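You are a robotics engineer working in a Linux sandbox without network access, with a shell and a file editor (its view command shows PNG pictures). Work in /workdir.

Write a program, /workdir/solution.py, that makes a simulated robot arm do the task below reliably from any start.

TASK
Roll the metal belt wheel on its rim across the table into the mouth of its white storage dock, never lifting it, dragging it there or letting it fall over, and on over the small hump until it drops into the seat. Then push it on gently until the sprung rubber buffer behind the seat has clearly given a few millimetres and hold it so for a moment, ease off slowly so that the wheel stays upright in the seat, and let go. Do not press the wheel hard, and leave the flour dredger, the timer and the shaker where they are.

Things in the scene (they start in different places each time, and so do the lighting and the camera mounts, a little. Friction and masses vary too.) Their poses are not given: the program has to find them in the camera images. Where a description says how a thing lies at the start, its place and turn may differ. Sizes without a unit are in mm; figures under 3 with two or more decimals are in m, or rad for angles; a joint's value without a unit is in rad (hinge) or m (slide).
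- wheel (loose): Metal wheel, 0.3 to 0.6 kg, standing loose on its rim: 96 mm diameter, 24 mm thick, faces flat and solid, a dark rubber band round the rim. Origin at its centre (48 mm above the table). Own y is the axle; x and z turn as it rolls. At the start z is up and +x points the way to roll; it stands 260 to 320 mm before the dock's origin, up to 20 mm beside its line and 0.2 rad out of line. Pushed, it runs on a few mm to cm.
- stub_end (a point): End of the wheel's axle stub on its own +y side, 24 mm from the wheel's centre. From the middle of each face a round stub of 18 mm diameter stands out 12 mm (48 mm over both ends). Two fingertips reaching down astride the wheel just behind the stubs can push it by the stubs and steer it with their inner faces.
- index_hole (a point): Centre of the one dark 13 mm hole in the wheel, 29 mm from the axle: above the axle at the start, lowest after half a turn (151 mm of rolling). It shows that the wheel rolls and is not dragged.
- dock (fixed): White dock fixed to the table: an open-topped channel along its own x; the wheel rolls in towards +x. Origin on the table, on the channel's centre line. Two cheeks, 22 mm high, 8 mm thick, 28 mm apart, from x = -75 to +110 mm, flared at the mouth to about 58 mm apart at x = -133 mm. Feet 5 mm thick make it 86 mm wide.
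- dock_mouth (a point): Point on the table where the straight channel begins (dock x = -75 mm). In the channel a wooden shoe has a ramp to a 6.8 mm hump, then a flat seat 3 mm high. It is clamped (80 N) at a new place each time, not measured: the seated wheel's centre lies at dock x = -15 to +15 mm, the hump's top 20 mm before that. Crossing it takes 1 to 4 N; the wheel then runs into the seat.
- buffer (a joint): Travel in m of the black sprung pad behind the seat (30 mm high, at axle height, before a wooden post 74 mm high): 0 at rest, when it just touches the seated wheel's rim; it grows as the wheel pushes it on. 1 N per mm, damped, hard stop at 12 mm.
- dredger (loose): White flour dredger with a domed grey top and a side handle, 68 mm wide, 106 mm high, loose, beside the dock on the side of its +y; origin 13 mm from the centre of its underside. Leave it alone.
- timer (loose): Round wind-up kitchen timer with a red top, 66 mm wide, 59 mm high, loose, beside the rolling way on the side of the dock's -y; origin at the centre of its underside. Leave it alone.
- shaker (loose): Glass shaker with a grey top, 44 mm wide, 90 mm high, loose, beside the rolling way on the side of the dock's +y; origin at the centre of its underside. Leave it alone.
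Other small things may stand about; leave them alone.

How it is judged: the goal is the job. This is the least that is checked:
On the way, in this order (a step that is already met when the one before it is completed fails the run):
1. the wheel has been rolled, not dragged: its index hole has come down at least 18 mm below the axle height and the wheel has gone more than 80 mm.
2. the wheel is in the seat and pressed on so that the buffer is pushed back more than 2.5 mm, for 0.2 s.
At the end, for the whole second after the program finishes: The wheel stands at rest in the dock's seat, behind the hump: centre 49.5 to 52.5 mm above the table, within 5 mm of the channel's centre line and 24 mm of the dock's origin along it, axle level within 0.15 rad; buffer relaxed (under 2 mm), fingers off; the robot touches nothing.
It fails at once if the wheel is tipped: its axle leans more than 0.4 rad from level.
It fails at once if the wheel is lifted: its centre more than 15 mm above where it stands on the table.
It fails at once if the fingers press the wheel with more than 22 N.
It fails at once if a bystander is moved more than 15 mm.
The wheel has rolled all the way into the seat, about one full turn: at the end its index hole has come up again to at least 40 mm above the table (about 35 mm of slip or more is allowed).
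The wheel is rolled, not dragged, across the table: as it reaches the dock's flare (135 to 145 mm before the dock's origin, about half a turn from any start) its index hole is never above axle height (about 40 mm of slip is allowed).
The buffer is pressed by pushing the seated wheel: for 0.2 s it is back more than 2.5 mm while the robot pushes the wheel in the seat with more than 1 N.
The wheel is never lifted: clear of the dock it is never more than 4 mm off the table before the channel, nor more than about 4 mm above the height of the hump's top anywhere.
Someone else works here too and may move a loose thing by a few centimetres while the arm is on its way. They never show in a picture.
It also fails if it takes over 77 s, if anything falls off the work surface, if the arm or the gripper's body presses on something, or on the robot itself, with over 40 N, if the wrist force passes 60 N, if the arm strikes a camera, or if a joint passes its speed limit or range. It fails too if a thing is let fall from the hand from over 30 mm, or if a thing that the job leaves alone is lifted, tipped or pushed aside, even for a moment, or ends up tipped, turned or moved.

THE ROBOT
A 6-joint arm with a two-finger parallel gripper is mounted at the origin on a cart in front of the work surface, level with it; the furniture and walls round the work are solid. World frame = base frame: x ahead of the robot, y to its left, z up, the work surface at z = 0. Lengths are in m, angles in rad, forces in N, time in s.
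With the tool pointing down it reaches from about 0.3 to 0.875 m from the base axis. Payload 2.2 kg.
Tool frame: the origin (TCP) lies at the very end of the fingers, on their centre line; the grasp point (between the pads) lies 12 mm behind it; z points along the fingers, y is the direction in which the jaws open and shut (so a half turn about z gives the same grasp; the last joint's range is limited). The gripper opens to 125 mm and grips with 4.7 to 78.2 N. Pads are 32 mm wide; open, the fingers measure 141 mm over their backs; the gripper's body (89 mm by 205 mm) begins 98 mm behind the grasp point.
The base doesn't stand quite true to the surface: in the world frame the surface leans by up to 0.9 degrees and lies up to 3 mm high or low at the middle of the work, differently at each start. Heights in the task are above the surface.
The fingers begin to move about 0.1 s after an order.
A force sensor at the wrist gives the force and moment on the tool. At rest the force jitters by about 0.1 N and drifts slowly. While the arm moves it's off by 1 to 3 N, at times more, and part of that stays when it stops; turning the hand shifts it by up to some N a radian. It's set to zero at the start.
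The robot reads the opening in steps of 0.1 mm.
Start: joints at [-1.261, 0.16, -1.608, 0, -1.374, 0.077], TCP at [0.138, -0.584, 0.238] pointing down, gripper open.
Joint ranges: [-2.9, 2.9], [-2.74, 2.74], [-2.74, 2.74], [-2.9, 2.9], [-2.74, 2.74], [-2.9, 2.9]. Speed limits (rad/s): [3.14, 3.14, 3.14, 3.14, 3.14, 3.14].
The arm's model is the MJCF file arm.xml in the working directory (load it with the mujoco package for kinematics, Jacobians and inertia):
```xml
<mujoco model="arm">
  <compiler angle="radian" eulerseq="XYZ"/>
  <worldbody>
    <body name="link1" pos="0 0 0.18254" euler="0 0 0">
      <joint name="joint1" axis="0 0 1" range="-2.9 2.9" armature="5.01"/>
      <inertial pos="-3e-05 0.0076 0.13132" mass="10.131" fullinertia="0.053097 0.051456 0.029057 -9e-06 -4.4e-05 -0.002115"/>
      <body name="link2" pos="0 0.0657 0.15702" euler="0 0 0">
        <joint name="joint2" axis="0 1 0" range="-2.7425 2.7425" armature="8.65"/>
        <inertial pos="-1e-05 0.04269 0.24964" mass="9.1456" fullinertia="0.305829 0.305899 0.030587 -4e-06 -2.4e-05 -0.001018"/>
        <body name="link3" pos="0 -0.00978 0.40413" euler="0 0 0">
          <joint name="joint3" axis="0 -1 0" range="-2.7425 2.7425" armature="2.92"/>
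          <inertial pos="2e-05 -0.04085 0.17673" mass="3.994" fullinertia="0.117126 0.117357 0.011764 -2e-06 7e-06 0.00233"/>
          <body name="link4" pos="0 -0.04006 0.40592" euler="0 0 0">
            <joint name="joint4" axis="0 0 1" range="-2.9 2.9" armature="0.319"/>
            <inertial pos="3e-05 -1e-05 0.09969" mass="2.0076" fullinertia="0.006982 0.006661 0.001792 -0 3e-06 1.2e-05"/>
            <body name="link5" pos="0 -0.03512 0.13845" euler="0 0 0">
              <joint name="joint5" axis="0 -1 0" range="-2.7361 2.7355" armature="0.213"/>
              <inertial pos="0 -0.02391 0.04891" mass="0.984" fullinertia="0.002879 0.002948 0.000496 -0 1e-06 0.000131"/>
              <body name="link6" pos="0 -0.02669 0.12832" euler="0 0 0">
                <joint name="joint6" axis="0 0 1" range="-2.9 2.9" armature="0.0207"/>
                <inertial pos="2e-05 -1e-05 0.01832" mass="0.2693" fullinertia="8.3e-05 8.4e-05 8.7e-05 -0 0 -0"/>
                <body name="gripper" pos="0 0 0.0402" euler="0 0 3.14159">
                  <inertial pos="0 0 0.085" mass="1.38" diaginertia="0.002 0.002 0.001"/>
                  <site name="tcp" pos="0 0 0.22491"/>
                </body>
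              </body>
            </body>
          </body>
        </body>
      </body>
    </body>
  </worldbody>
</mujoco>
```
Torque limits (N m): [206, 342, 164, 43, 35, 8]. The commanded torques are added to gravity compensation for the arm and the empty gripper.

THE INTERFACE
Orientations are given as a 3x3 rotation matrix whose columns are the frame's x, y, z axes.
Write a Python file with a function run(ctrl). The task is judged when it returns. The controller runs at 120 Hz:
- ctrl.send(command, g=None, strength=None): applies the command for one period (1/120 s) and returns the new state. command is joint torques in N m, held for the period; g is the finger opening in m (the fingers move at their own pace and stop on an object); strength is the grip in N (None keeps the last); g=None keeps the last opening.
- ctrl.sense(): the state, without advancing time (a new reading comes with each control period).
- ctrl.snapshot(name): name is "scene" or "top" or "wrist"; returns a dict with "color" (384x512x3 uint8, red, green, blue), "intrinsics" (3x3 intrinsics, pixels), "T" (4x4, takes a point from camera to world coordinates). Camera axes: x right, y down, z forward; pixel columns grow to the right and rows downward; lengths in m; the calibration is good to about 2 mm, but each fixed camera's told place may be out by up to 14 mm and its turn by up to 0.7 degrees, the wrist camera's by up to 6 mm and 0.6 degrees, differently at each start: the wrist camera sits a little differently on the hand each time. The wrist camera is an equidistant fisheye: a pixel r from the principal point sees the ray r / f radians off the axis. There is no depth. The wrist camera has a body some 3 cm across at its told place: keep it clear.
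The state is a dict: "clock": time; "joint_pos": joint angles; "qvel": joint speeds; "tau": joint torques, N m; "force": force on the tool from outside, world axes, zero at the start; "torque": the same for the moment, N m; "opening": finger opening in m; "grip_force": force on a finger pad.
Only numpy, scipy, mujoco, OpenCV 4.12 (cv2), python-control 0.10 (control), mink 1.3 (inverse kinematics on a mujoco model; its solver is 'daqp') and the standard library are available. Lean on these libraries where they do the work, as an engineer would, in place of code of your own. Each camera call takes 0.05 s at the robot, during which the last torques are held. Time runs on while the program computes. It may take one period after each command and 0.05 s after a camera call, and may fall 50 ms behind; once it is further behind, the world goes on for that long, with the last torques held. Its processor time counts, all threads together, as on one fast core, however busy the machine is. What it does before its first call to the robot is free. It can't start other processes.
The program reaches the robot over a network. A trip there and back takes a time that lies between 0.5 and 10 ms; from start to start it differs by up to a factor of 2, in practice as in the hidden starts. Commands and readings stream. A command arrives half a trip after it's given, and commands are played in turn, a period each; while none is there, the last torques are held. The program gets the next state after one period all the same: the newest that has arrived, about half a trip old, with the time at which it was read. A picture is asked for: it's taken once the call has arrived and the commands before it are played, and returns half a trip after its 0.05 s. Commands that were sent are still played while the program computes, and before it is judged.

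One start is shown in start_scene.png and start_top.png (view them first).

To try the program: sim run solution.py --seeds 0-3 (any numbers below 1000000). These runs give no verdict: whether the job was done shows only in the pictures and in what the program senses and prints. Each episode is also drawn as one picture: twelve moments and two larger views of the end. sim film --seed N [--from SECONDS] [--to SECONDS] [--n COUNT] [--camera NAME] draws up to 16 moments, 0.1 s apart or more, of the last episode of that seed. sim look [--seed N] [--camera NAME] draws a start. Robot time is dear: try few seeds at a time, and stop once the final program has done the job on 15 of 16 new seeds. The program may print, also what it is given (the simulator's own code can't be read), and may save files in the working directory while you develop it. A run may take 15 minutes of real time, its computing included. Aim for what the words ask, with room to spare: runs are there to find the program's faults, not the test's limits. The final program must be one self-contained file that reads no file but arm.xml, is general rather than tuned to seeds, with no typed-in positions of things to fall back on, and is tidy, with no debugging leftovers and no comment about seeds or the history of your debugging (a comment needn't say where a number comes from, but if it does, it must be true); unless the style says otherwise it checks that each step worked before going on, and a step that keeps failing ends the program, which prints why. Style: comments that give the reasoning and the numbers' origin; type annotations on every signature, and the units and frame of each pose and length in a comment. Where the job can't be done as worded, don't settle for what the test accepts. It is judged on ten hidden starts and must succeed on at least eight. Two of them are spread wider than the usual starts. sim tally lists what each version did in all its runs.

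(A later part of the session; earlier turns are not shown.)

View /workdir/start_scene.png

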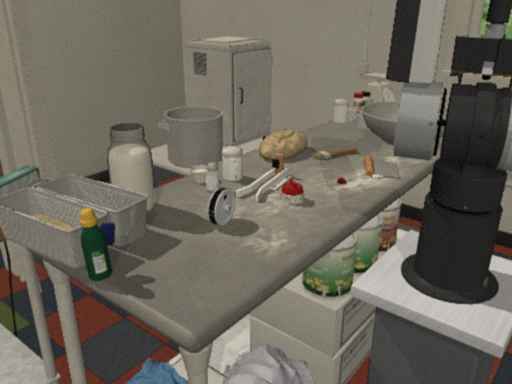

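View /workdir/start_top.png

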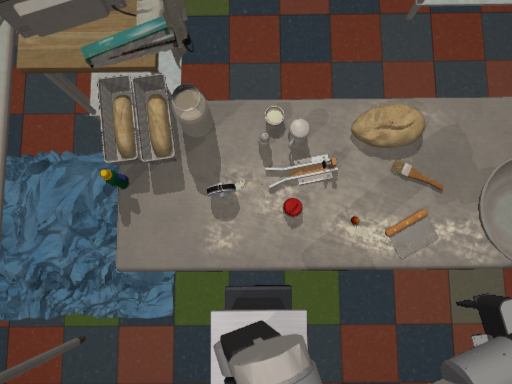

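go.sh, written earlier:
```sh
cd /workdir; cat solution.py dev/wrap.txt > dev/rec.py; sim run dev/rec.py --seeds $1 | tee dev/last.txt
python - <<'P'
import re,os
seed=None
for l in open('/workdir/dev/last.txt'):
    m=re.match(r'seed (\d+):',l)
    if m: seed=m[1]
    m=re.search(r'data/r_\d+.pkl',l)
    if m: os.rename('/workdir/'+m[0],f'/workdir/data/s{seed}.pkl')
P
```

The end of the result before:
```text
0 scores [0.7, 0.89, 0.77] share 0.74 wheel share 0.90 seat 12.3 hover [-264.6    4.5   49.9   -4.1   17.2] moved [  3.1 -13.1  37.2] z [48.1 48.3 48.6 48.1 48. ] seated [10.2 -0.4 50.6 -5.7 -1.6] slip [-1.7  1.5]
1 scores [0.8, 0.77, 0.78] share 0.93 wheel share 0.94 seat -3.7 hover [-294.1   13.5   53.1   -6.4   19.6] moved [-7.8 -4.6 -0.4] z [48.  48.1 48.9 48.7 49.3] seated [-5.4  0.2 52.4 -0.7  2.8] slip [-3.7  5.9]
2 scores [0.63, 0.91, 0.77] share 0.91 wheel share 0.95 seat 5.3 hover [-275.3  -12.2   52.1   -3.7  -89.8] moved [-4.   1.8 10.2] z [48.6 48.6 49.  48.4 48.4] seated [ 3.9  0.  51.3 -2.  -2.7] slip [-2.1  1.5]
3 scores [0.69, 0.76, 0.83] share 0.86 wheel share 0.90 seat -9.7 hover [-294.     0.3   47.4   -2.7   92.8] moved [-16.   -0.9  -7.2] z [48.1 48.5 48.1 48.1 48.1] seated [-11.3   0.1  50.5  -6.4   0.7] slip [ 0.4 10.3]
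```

```bash
cd /workdir; sed -i 's/^SHOE_TO_SEAT = 0.060 /SHOE_TO_SEAT = 0.0585 /' solution.py; sed -i "s/^        D=R.arm.world_from_frame;/        R.arm.force_limit=99; a=R.arm; a.move([*a.place[:2],.25,0]); a.move([.25,-.25,.25,0]); a.photograph('top'); R.pics.append(dict(vars(a.photograph('top')),mc=a.mount_correction))\n&/" dev/wrap.txt; bash dev/go.sh 4-6; python dev/plot.py 4 5 6; python dev/off.py 4 5 6
```

View /workdir/l.png

```text
seed 4: ran (51.93 s, 0.25 s of it while the program computed)
  peaks (forces smoothed over 0.04 s; joint_speed as a share of its limit): {'wrist_N': 13.91, 'joint_speed': 0.64}
  printed:
    dock at [ 0.4781 -0.189   0.0022] m, yaw -1.739 rad; seat at 4.3 mm
    astride the wheel at [-297.5   11.6] mm, 0.151 rad out of line
    seated at [ 3.7  0.4 50.6] mm after 302 mm, with -0 mm of slip
    pressed 5.8 mm with 9.7 N
    left at [ 3.8  0.4 49.9] mm, leaning -0.004 rad
    done after 47.4 s
    data/r_2188697.pkl
seed 5: ran (51.22 s, 0.18 s of it while the program computed)
  peaks (forces smoothed over 0.04 s; joint_speed as a share of its limit): {'wrist_N': 10.14, 'joint_speed': 0.65}
  printed:
    dock at [ 0.4518 -0.1099 -0.0039] m, yaw -1.656 rad; seat at -12.2 mm
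    astride the wheel at [-297.1   -3.4] mm, -0.179 rad out of line
    seated at [-12.7   0.3  50. ] mm after 285 mm, with -6 mm of slip
    pressed 5.6 mm with 8.5 N
    left at [-13.    0.4  48.6] mm, leaning -0.007 rad
    done after 46.6 s
    data/r_2188596.pkl
seed 6: ran (19.64 s, 0.32 s of it while the program computed)
  peaks (forces smoothed over 0.04 s; joint_speed as a share of its limit): {'wrist_N': 2.91, 'joint_speed': 0.61}
  printed:
    dock at [ 5.341e-01 -2.064e-01 -1.000e-04] m, yaw 1.521 rad; seat at 4.8 mm
    rolling the wheel in, try 1: the wheel does not fit the picture (31% of its outline)
    rolling the wheel in, try 2: the wheel does not fit the picture (31% of its outline)
    rolling the wheel in, try 3: the wheel does not fit the picture (32% of its outline)
    stopped: rolling the wheel in failed 3 times
    data/r_2185015.pkl
seed 4 drawn, picture: /workdir/pics/film_9_4.png
seed 5 drawn, picture: /workdir/pics/film_9_5.png
seed 6 drawn, picture: /workdir/pics/film_9_6.png
3 run
4 cpu 0.052733947000000114 gaps [0.1667 0.25   0.2584]
5 cpu 0.048510370999999 gaps [0.1667 0.25   0.2584]
4 scores [0.75, 0.83, 0.79] share 0.84 wheel share 0.93 seat 4.3 hover [-297.1   12.    50.    -0.   148. ] moved [-8.5 -6.4  8. ] z [48.4 48.1 48.3 48.5 48.4 48.3] seated [ 3.7  0.4 50.6 -1.1 -3.6] slip [-1.1  6.9]
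5 scores [0.75, 0.92, 0.86] share 0.94 wheel share 0.93 seat -12.2 hover [-296.4   -3.3   50.5   -7.4 -179. ] moved [-13.9   0.1   1. ] z [48.9 48.9 48.8 48.4 48.5 48.2] seated [-12.7   0.3  50.   -3.2  -6.3] slip [-5.7  4.4]
Traceback (most recent call last):
  File "/workdir/dev/plot.py", line 11, in <module>
    W=[p for p in P if 'wheel' in p]; t0=W[0]['t']; L=L[L[:,0]>t0]; t=L[:,0]
                                         ~^^^
IndexError: list index out of range
Traceback (most recent call last):
  File "/workdir/dev/off.py", line 18, in <module>
    g=S.search_wheel(fix(P[5]),D,np.array([-.29,0]));w=S.fit_wheel(fix(P[5]),D,g,(12,5,2))
                                                       ~~~~~~~~~~~^^^^^^^^^^^^^^^^^^^^^^^^
  File "/workdir/solution.py", line 449, in fit_wheel
    raise StepFailed(f"the wheel does not fit the picture ({shares[0]:.0%} of its outline)")
solution.StepFailed: the wheel does not fit the picture (31% of its outline)
```

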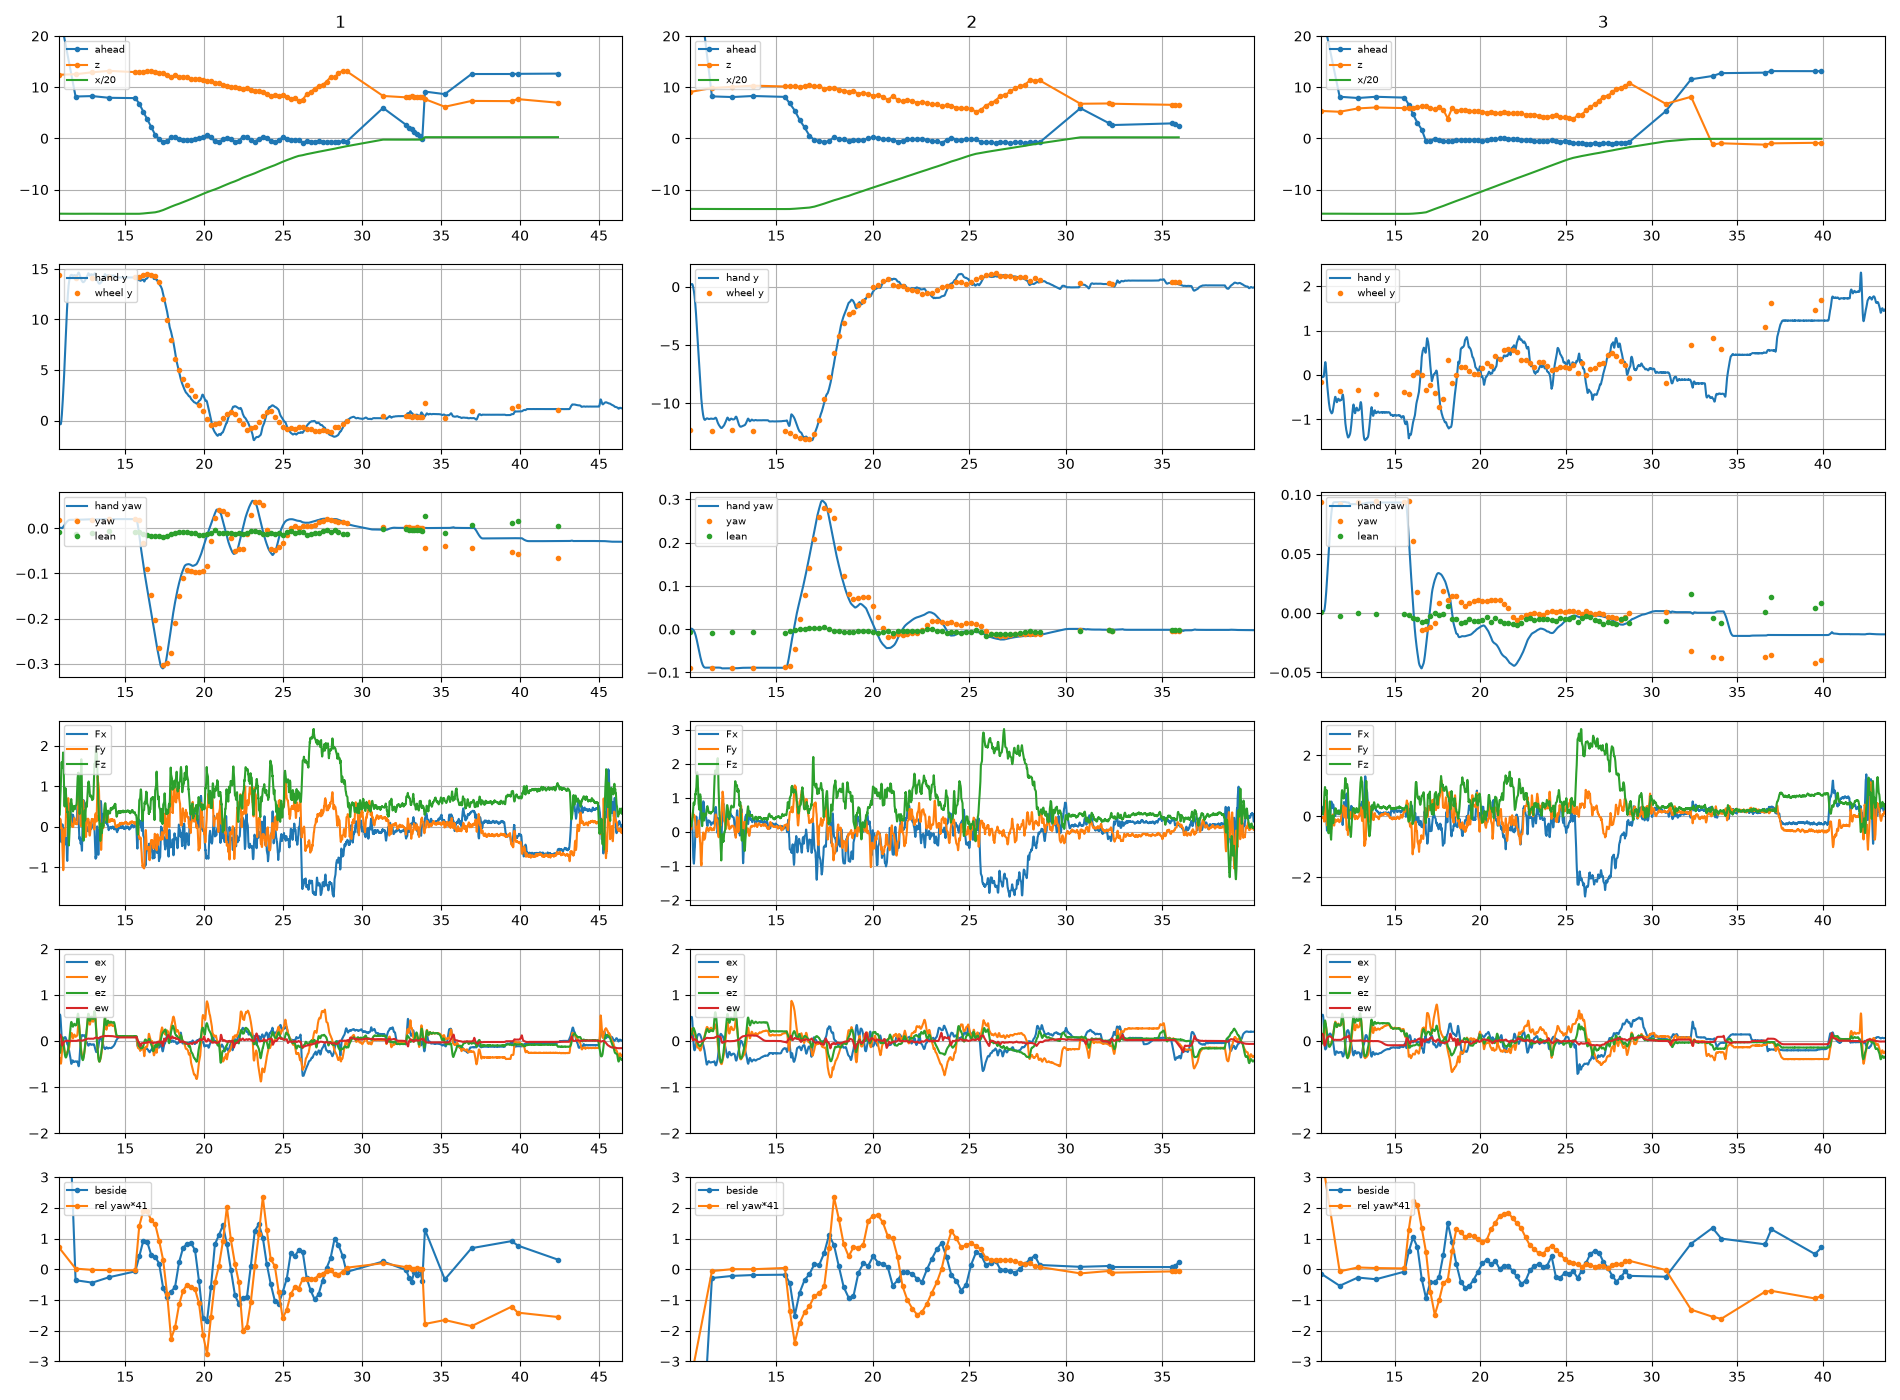

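```bash
cd /workdir; python dev/plot.py 4 5; python - <<'E'
import pickle,cv2,numpy as np
L,P,D=pickle.load(open('data/s6.pkl','rb'))
z=lambda p:cv2.resize(p['color'][100:292,150:406,::-1],None,fx=2,fy=2,interpolation=cv2.INTER_CUBIC)
r=[np.hstack([z(P[1]),P[2]['color'][...,::-1],P[4]['color'][...,::-1]])]
Q=[pickle.load(open(f'data/s{s}.pkl','rb'))[1] for s in (4,5,6)]
r+=[np.hstack([z(q[1]) for q in Q]),np.hstack([z(q[-1]) for q in Q])]
cv2.imwrite('m.png',np.vstack(r))
E
```

View /workdir/l.png

View /workdir/m.png

```text
4 cpu 0.052733947000000114 gaps [0.1667 0.25   0.2584]
5 cpu 0.048510370999999 gaps [0.1667 0.25   0.2584]
```

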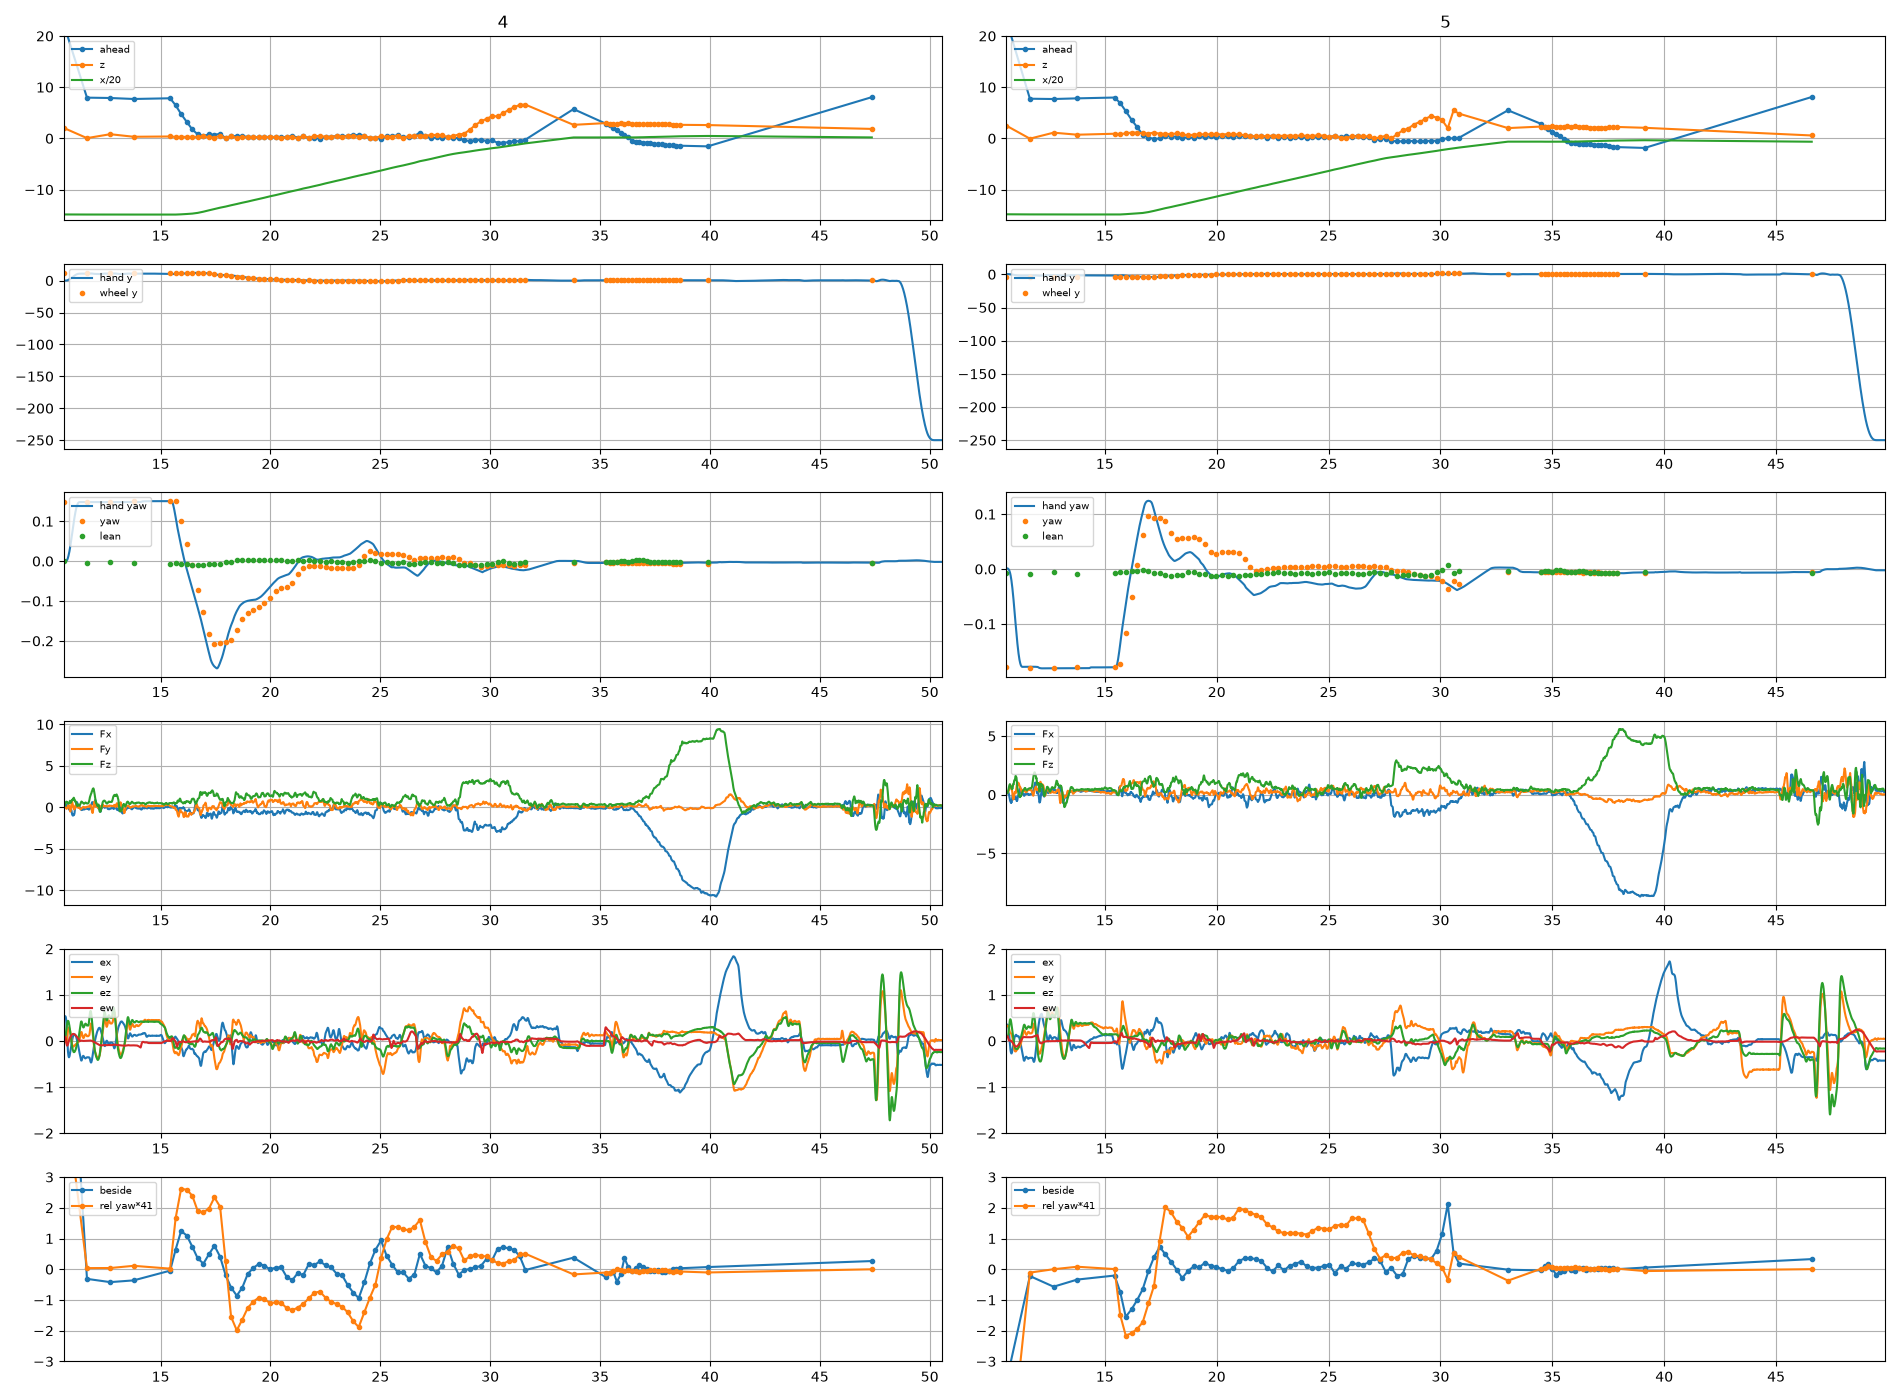

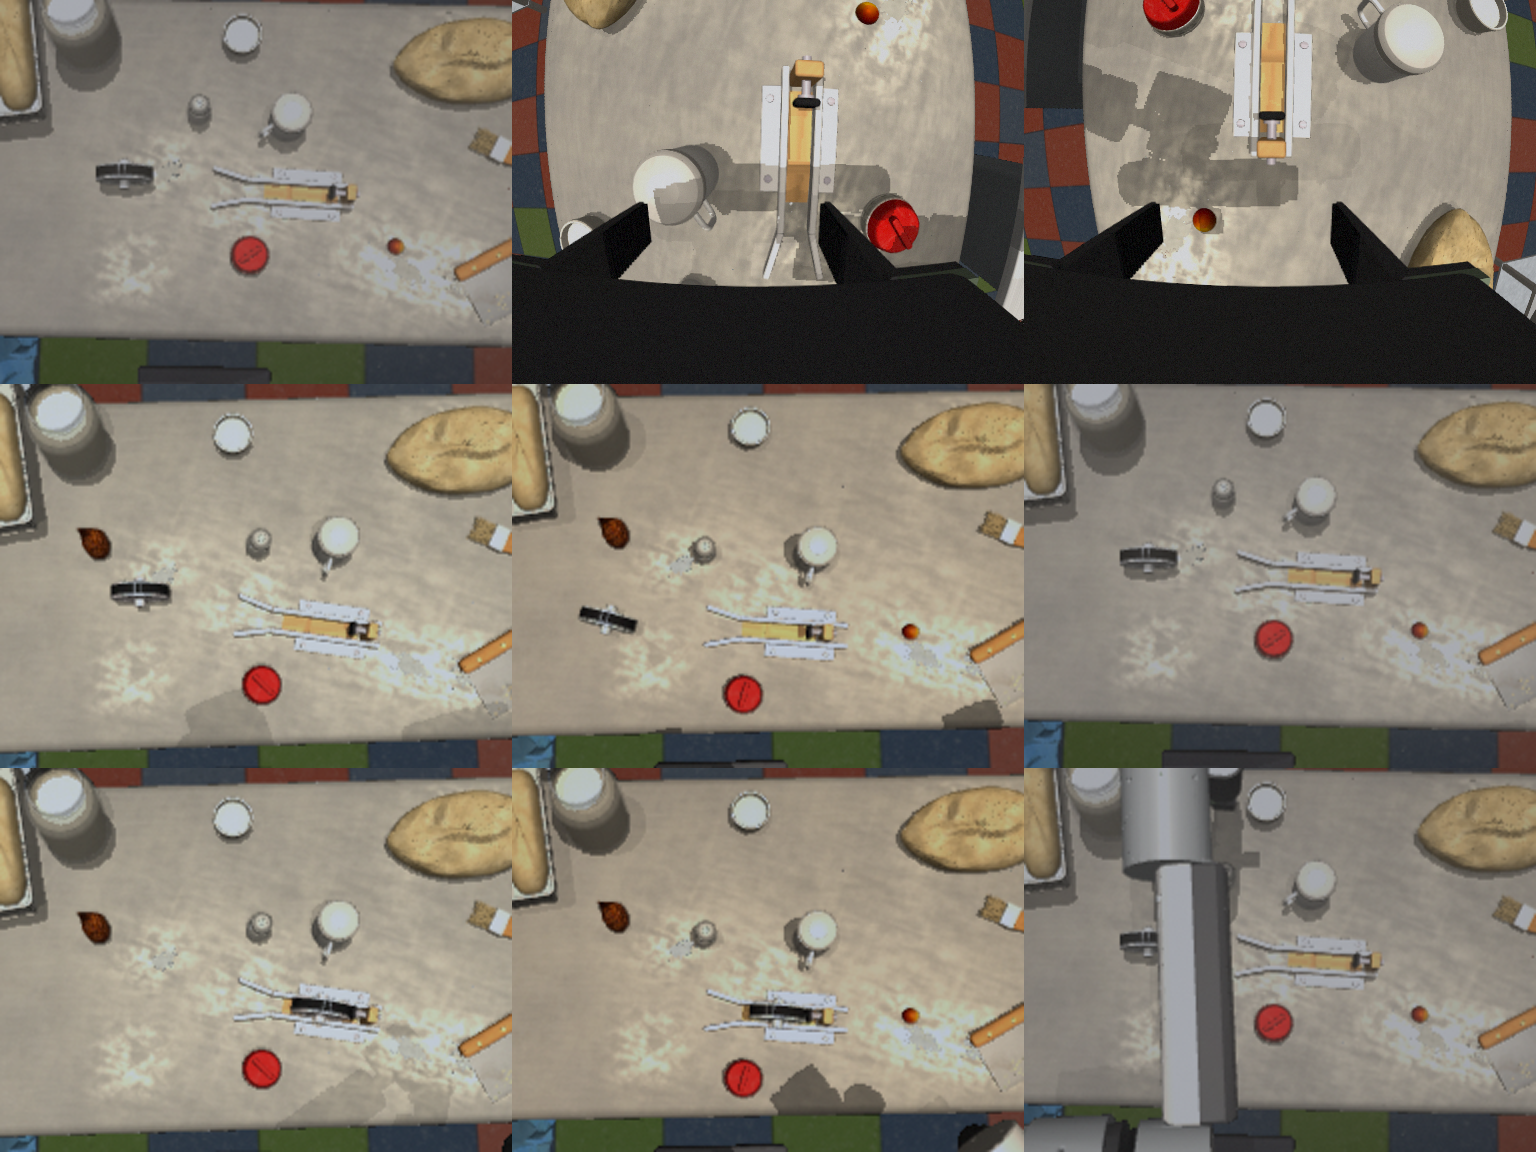

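```bash
cd /workdir; python - <<'E'
s=open('solution.py').read()
def rep(a,b):
    global s
    assert s.count(a)==1,(s.count(a),a); s=s.replace(a,b)
def between(a,b,new):
    global s
    i=s.index(a); j=s.index(b,i); s=s[:i]+new+s[j:]
rep('''                yaws: Array) -> Array:
    """Rough world pose of the dock, as a white outline with a wooden strip in it.

    The search covers radius (m) round a pose on the table, in cells (m), at yaws (rad).
''','''                yaws: Array) -> tuple[Array, float]:
    """Rough world pose of the dock, a white shape with a wooden strip, and its correlation.

    The search covers radius (m) round a pose on the table, in cells (m), at yaws (rad).
''')
rep('''    if score < 0.35:
        raise StepFailed(f"no dock in the picture (best correlation {score:.2f})")
    return found @ pose(z=-CHEEK_HEIGHT / 2)
''','''    return found @ pose(z=-CHEEK_HEIGHT / 2), score
''')
rep('''near: Array) -> Array:
    """Rough wheel state (see fit_wheel) within some 0.1 m of near (dock x, y; m).
''','''near: Array) -> tuple[Array, float]:
    """Rough wheel state within some 0.1 m of near (dock x, y; m), and its correlation.
''')
rep('''    if score < 0.5:
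        raise StepFailed(f"no wheel in the picture (best correlation {score:.2f})")
''','')
rep('''0.0, yaw_of(dock_from_wheel)])
''','''0.0, yaw_of(dock_from_wheel)]), score


def search_table(picture: Picture) -> Array:
    """Rough world pose of the dock in a picture of the whole table.

    The dock looks much the same end for end, so both ways round are tried, and the wheel,
    which stands before the mouth, has a say.
    """
    # The search covers the table in front of the robot, to beyond the arm's reach.
    first, _ = search_dock(picture, pose(x=0.55), 0.55, 0.004, np.arange(-np.pi, np.pi, 0.07))
    candidates = []
    for yaw in (0, np.pi):
        dock, score = search_dock(picture, first @ pose(yaw=yaw), 0.24, 0.002,
                                  np.arange(-0.15, 0.151, 0.025))
        candidates.append((score + search_wheel(picture, dock, np.array([START_X, 0]))[1], dock))
    score, dock = max(candidates, key=lambda candidate: candidate[0])
    if score < 1.0:
        raise StepFailed(f"no dock and wheel in the top picture (correlation {score / 2:.2f})")
    return dock
''')
rep("    rough_dock = search_dock(corrected, rough_dock, 0.19, 0.0015, np.arange(-0.12, 0.121, 0.015))","    rough_dock, _ = search_dock(corrected, rough_dock, 0.19, 0.0015, np.arange(-0.09, 0.091, 0.015))")
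rep("        guess = search_wheel(picture, dock, self.wheel[:2])","        guess, _ = search_wheel(picture, dock, self.wheel[:2])")
between("        # Searched: the table","        arm.set_frame(rough)",'        rough = search_table(arm.photograph("top"))\n')
rep("with_front=guess[0] < -SEAT_SPREAD - HUMP_TO_SEAT)","with_front=guess[0] < -SEAT_SPREAD - 0.040)")
between("    light = picture.colours_at(transform(world_from_dock @ wheel_pose","    cycles =",'''    seen = picture.colours_at(transform(world_from_dock @ wheel_pose(wheel), band))
    light = log_brightness(seen.mean(axis=0, keepdims=True))
    lines = cv2.morphologyEx(light, cv2.MORPH_TOPHAT, np.ones((1, 11)))[0]
    marks = np.clip(lines - 0.3 * lines.max(), 0, None)
''')
rep("= 0.020, 0.012, 0.003  # m/s","= 0.020, 0.012, 0.002  # m/s")
between("PRESS_TRAVEL =","FORCE_LIMIT =",'''PRESS_TRAVEL = 0.0040  # m; the hand then settles about 1 mm further on
PRESS_FORCE = 13.0  # N at most; friction at rim and stubs makes it 2 to 3 N per mm
''')
rep("FORCE_LIMIT = 18.0  # N in any direction, short","FORCE_LIMIT = 18.0  # N, short")
rep('''        load = np.linalg.norm(self.force - self.force_zero)
        if load > self.force_limit:
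            raise StepFailed(f"the hand met {load:.0f} N")
''','''        if self.load() > self.force_limit:
            raise StepFailed(f"the hand met {self.load():.0f} N")
''')
between("    def push_of(","    def photograph(",'''    def load(self) -> float:
        """Size of the force on the hand, N."""
        return float(np.linalg.norm(self.force - self.force_zero))

''')
rep("arm.push_of(arm.force) < PRESS_FORCE","arm.load() < PRESS_FORCE")
rep("        push = arm.push_of(arm.resting_force(1.0))\n","        push = (arm.force_zero - arm.resting_force(1.0)) @ arm.world_from_frame[:3, 0]\n")
open('solution.py','w').write(s)
E
sed -i "s/g=S.search_wheel(fix(P\[5\]),D,np.array(\[-.29,0\]))/&[0]/; s/gt=S.search_wheel(mk(P\[1\]),rough,np.array(\[-.29,0\]))/&[0]/; s/rough=P\[2\]\['frame'\]/rough=S.search_table(mk(P[1]))/" dev/off.py
python dev/off.py 0 1 2 3 4 5
python - <<'E'
import sys; sys.path.insert(0,'.')
import pickle,numpy as np,solution as S
mk=lambda p:S.Picture(*[p[k] for k in ['color','intrinsics','fisheye','world_from_camera','world_from_tool','opening']])
of=S.fit_edges
def fe(*a):
    r=of(*a); print(r[1].round(2)); return r
S.fit_edges=fe
L,P,D=pickle.load(open('data/s6.pkl','rb'));S.calibrate([mk(p) for p in P[2:5]],P[2]['frame'])
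print(S.calibrate([mk(p) for p in P[4:1:-1]],S.search_table(mk(P[1])))[1])
E
mkdir -p tops; for s in $(seq 100 159); do f=$(sim look --seed $s --camera top | sed 's/picture: //'); mv $f tops/$s.png; done
cat > dev/tops.py <<'E'
import sys,glob; sys.path.insert(0,'.')
import pickle,numpy as np,solution as S,cv2,time
cv2.setNumThreads(1)
p=pickle.load(open('data/s0.pkl','rb'))[1][1]
osp=S.search_plane; sc=[]
def sp(*a):
    r=osp(*a); sc.append(round(r[1],2)); return r
S.search_plane=sp
for f in sorted(glob.glob('tops/*.png')):
    sc.clear();pic=S.Picture(np.ascontiguousarray(cv2.imread(f)[...,::-1]),p['intrinsics'],False,p['world_from_camera'],np.eye(4),.1)
    t=time.time();D=S.search_table(pic);t=time.time()-t;w=S.search_wheel(pic,D,np.array([-.29,0]))[0]
    print(f[5:8],sc[:5],'margin %.2f'%(sc[1]+sc[2]-sc[3]-sc[4]),D[:2,3].round(2),round(S.yaw_of(D),2),w[[0,1,4]].round(3),round(t,1))
E
python dev/tops.py
```

```text
0 scores [0.81, 0.81, 0.77, 0.8, 0.73, 0.7, 0.89, 0.77] share 0.74 wheel share 0.92 seat 10.8 hover [-264.6    4.5   49.9   -4.    17.2] moved [ 1.6 -4.  -2.8] z [48.1 48.2 48.6 48.1 48. ] seated [10.2 -0.4 50.6 -5.5 -1.6] slip [-2.9  3.7]
1 scores [0.82, 0.8, 0.79, 0.79, 0.71, 0.79, 0.77, 0.79] share 0.93 wheel share 0.93 seat -5.2 hover [-294.1   13.4   53.1   -6.4   19.6] moved [-9.8 -0.7 -0.4] z [48.  48.1 48.9 48.8 49.3] seated [-5.4  0.2 52.4 -0.8  2.8] slip [-1.5  2.6]
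2 scores [0.78, 0.78, 0.77, 0.59, 0.71, 0.63, 0.91, 0.77] share 0.91 wheel share 0.94 seat 3.8 hover [-275.3  -12.1   52.1   -3.8  -89.8] moved [-6.   2.  10.2] z [48.5 48.6 49.  48.4 48.4] seated [ 3.9  0.  51.3 -2.1 -2.7] slip [-2.1  2.7]
3 scores [0.84, 0.83, 0.84, 0.81, 0.66, 0.69, 0.76, 0.84] share 0.86 wheel share 0.89 seat -11.2 hover [-294.     0.3   47.5   -2.8   92.8] moved [-16.   -0.4  32.8] z [48.1 48.5 48.1 48.1 48.1] seated [-11.3   0.2  50.5  -6.6   0.8] slip [-0.9  2.9]
4 scores [0.81, 0.81, 0.8, 0.77, 0.62, 0.75, 0.83, 0.8] share 0.84 wheel share 0.93 seat 4.3 hover [-297.1   12.    50.1   -0.1  148. ] moved [-4.8 -3.8  8. ] z [48.4 48.2 48.3 48.5 48.4 48.3] seated [ 3.7  0.4 50.7 -1.1 -3.6] slip [-3.7  2.1]
5 scores [0.81, 0.78, 0.86, 0.76, 0.68, 0.75, 0.92, 0.86] share 0.94 wheel share 0.94 seat -12.2 hover [-296.4   -3.3   50.5   -7.5 -179. ] moved [-15.1  -5.5  41. ] z [48.9 48.9 48.8 48.4 48.5 48.2] seated [-12.7   0.3  50.   -3.2  -6.3] slip [-3.9  3.3]
[0.9  0.66 0.9 ]
[0.97 0.76 0.98]
[0.98 0.78 0.98 0.65 0.64 0.59]
[0.98 0.78 0.98 0.69 0.67 0.61]
[0.98 0.78 0.98 0.69 0.67 0.61]
[0.9  0.66 0.9 ]
[0.98 0.76 0.97]
[0.98 0.78 0.98 0.6  0.75 0.66]
[0.98 0.78 0.98 0.81 0.98 0.97]
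[0.98 0.78 0.98 0.81 0.98 0.97]
[[-5.03852170e-02  9.98709105e-01  6.43838051e-03  5.37116259e-01]
 [-9.98721915e-01 -5.04094799e-02  3.66336588e-03 -1.46453429e-01]
 [ 3.98319228e-03 -6.24557223e-03  9.99972563e-01 -1.26656774e-04]
 [ 0.00000000e+00  0.00000000e+00  0.00000000e+00  1.00000000e+00]]
100 [0.79, 0.76, 0.63, 0.73, 0.57] margin 0.09 [ 0.46 -0.48] 2.06 [-0.384  0.007 -0.38 ] 1.8
101 [0.84, 0.83, 0.79, 0.8, 0.7] margin 0.12 [ 0.51 -0.09] -1.56 [-0.252  0.017  0.18 ] 1.8
102 [0.77, 0.8, 0.79, 0.7, 0.71] margin 0.18 [ 0.54 -0.17] -1.63 [-0.287  0.015  0.22 ] 1.7
103 [0.79, 0.77, 0.63, 0.75, 0.52] margin 0.13 [ 0.45 -0.49] 2.06 [-0.366 -0.004 -0.18 ] 1.8
104 [0.85, 0.86, 0.79, 0.82, 0.62] margin 0.21 [ 0.48 -0.05] -1.72 [-0.269  0.009  0.06 ] 1.7
105 [0.8, 0.79, 0.74, 0.77, 0.72] margin 0.04 [ 0.55 -0.16] -1.53 [-0.298  0.018  0.02 ] 1.7
106 [0.76, 0.72, 0.47, 0.71, 0.57] margin -0.09 [ 0.42 -0.44] -1.08 [-0.237  0.076 -0.7  ] 1.8
107 [0.82, 0.81, 0.83, 0.71, 0.69] margin 0.24 [ 0.49 -0.13] -1.46 [-0.307 -0.004 -0.14 ] 1.7
108 [0.83, 0.84, 0.76, 0.82, 0.61] margin 0.17 [ 0.53 -0.09] -1.65 [-0.302  0.005 -0.06 ] 1.4
109 [0.87, 0.86, 0.78, 0.82, 0.62] margin 0.20 [ 0.48 -0.04] -1.65 [-0.302 -0.008 -0.02 ] 1.9
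110 [0.83, 0.79, 0.79, 0.75, 0.64] margin 0.19 [ 0.58 -0.1 ] -1.6 [-0.253 -0.017 -0.22 ] 1.7
111 [0.8, 0.79, 0.67, 0.8, 0.84] margin -0.18 [ 0.5  -0.13] -1.48 [-0.314  0.017 -0.14 ] 1.5
112 [0.81, 0.79, 0.79, 0.78, 0.75] margin 0.05 [ 0.58 -0.21] -1.74 [-0.272  0.016 -0.1  ] 1.6
113 [0.84, 0.84, 0.87, 0.82, 0.73] margin 0.16 [ 0.52 -0.17] -1.56 [-0.25  -0.001 -0.18 ] 1.7
114 [0.78, 0.78, 0.76, 0.75, 0.71] margin 0.08 [ 0.62 -0.26] -1.51 [-0.279 -0.002  0.18 ] 1.7
115 [0.8, 0.79, 0.75, 0.78, 0.6] margin 0.16 [ 0.5  -0.07] -1.44 [-0.295  0.009 -0.14 ] 1.8
116 [0.83, 0.85, 0.76, 0.81, 0.71] margin 0.09 [ 0.59 -0.2 ] -1.42 [-0.28  -0.007 -0.06 ] 2.0
117 [0.81, 0.82, 0.74, 0.55, 0.83] margin 0.18 [ 0.47 -0.17] -1.65 [-0.295  0.011 -0.14 ] 2.1
118 [0.83, 0.84, 0.81, 0.81, 0.67] margin 0.17 [ 0.48 -0.08] -1.7 [-0.301  0.011 -0.06 ] 2.1
119 [0.84, 0.86, 0.76, 0.83, 0.57] margin 0.22 [ 0.46 -0.01] -1.7 [-0.304  0.002 -0.02 ] 2.0
120 [0.81, 0.81, 0.82, 0.74, 0.7] margin 0.19 [ 0.52 -0.11] -1.51 [-0.28   0.002  0.18 ] 2.0
121 [0.84, 0.83, 0.83, 0.8, 0.74] margin 0.12 [ 0.57 -0.17] -1.53 [-0.259  0.002 -0.14 ] 1.8
122 [0.84, 0.86, 0.74, 0.71, 0.71] margin 0.18 [ 0.53 -0.12] -1.67 [-0.29   0.012  0.18 ] 1.9
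123 [0.78, 0.77, 0.75, 0.77, 0.72] margin 0.03 [ 0.56 -0.21] 1.43 [-0.284  0.068  0.62 ] 1.7
124 [0.84, 0.81, 0.7, 0.83, 0.8] margin -0.12 [ 0.5  -0.21] -1.45 [-0.263 -0.01  -0.06 ] 1.7
125 [0.81, 0.81, 0.71, 0.77, 0.7] margin 0.05 [ 0.58 -0.21] -1.72 [-0.265  0.01  -0.1  ] 1.7
126 [0.8, 0.77, 0.63, 0.74, 0.59] margin 0.07 [ 0.48 -0.49] 2.08 [-0.362 -0.001 -0.1  ] 1.8
127 [0.87, 0.86, 0.85, 0.81, 0.72] margin 0.18 [ 0.6  -0.28] -1.39 [-0.282  0.023 -0.1  ] 1.7
128 [0.81, 0.79, 0.8, 0.78, 0.68] margin 0.13 [ 0.6  -0.22] -1.58 [-0.27   0.022  0.02 ] 1.8
129 [0.82, 0.81, 0.79, 0.8, 0.72] margin 0.08 [ 0.48 -0.12] -1.44 [-0.273  0.019  0.18 ] 1.8
130 [0.8, 0.77, 0.71, 0.75, 0.69] margin 0.04 [ 0.65 -0.23] -1.58 [-0.291 -0.016  0.06 ] 1.6
131 [0.75, 0.75, 0.55, 0.77, 0.68] margin -0.15 [ 0.47 -0.51] 2.03 [-0.41  -0.048 -0.46 ] 1.7
132 [0.8, 0.79, 0.88, 0.76, 0.65] margin 0.26 [ 0.53 -0.18] -1.44 [-0.281  0.006  0.18 ] 1.5
133 [0.84, 0.84, 0.75, 0.81, 0.79] margin -0.01 [ 0.54 -0.21] 1.63 [-0.26  0.09  0.42] 1.2
134 [0.81, 0.82, 0.82, 0.79, 0.69] margin 0.16 [ 0.49 -0.23] -1.44 [-0.271  0.018 -0.14 ] 1.7
135 [0.82, 0.8, 0.75, 0.78, 0.72] margin 0.05 [ 0.59 -0.14] -1.39 [-0.293  0.02   0.14 ] 1.9
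136 [0.82, 0.78, 0.64, 0.75, 0.55] margin 0.12 [ 0.46 -0.49] 2.04 [-0.384  0.004 -0.34 ] 1.7
137 [0.81, 0.82, 0.76, 0.77, 0.74] margin 0.07 [ 0.61 -0.27] -1.51 [-0.287  0.004 -0.18 ] 1.7
138 [0.86, 0.86, 0.86, 0.83, 0.71] margin 0.18 [ 0.55 -0.25] -1.39 [-0.288  0.012 -0.18 ] 1.6
139 [0.79, 0.78, 0.72, 0.79, 0.77] margin -0.06 [ 0.46 -0.08] -1.76 [-0.307  0.018  0.14 ] 1.2
140 [0.78, 0.75, 0.6, 0.73, 0.48] margin 0.14 [ 0.46 -0.49] 2.04 [-0.34   0.051 -0.42 ] 1.5
141 [0.79, 0.77, 0.67, 0.75, 0.57] margin 0.12 [ 0.44 -0.49] 2.06 [-0.353  0.07  -0.54 ] 1.8
142 [0.85, 0.84, 0.75, 0.82, 0.67] margin 0.10 [ 0.59 -0.1 ] -1.39 [-0.261 -0.007 -0.1  ] 1.8
143 [0.84, 0.84, 0.85, 0.82, 0.73] margin 0.14 [ 0.51 -0.23] -1.49 [-0.262 -0.002 -0.06 ] 1.7
144 [0.8, 0.8, 0.79, 0.78, 0.72] margin 0.09 [ 0.51 -0.17] -1.72 [-0.304  0.02  -0.02 ] 1.5
145 [0.8, 0.79, 0.76, 0.78, 0.69] margin 0.08 [ 0.65 -0.11] -1.72 [-0.271 -0.007 -0.14 ] 1.5
146 [0.79, 0.76, 0.67, 0.75, 0.53] margin 0.15 [ 0.48 -0.49] 2.08 [-0.355  0.067 -0.54 ] 1.3
147 [0.81, 0.81, 0.77, 0.79, 0.68] margin 0.11 [ 0.55 -0.06] -1.53 [-0.297 -0.014 -0.06 ] 1.5
148 [0.82, 0.82, 0.8, 0.79, 0.72] margin 0.11 [ 0.57 -0.23] -1.51 [-0.259  0.016  0.06 ] 1.4
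149 [0.85, 0.87, 0.81, 0.83, 0.71] margin 0.14 [ 0.51 -0.25] -1.51 [-0.302 -0.001  0.06 ] 1.4
150 [0.79, 0.78, 0.83, 0.76, 0.7] margin 0.15 [ 0.46 -0.21] -1.63 [-0.274  0.017 -0.1  ] 1.3
151 [0.8, 0.8, 0.88, 0.73, 0.5] margin 0.45 [ 0.6 -0.3] -1.49 [-0.287 -0.014 -0.06 ] 1.7
152 [0.82, 0.83, 0.87, 0.7, 0.62] margin 0.38 [ 0.49 -0.31] -1.58 [-0.271  0.017 -0.06 ] 1.9
153 [0.82, 0.83, 0.78, 0.8, 0.64] margin 0.17 [ 0.55 -0.08] -1.44 [-0.257 -0.001  0.14 ] 2.1
154 [0.79, 0.81, 0.81, 0.79, 0.6] margin 0.23 [ 0.47 -0.03] -1.72 [-0.309  0.003  0.14 ] 2.2
155 [0.8, 0.78, 0.66, 0.74, 0.65] margin 0.05 [ 0.45 -0.49] 2.04 [-0.385  0.007 -0.42 ] 2.1
156 [0.85, 0.82, 0.85, 0.76, 0.65] margin 0.26 [ 0.55 -0.14] -1.74 [-0.261  0.02  -0.14 ] 2.0
157 [0.82, 0.83, 0.83, 0.81, 0.73] margin 0.12 [ 0.5  -0.22] -1.7 [-0.258 -0.016  0.14 ] 1.8
158 [0.83, 0.85, 0.76, 0.82, 0.7] margin 0.09 [ 0.55 -0.13] -1.56 [-0.256 -0.003 -0.14 ] 2.0
159 [0.84, 0.86, 0.81, 0.82, 0.69] margin 0.16 [ 0.5 -0.1] -1.62 [-0.29   0.024 -0.18 ] 2.0
```

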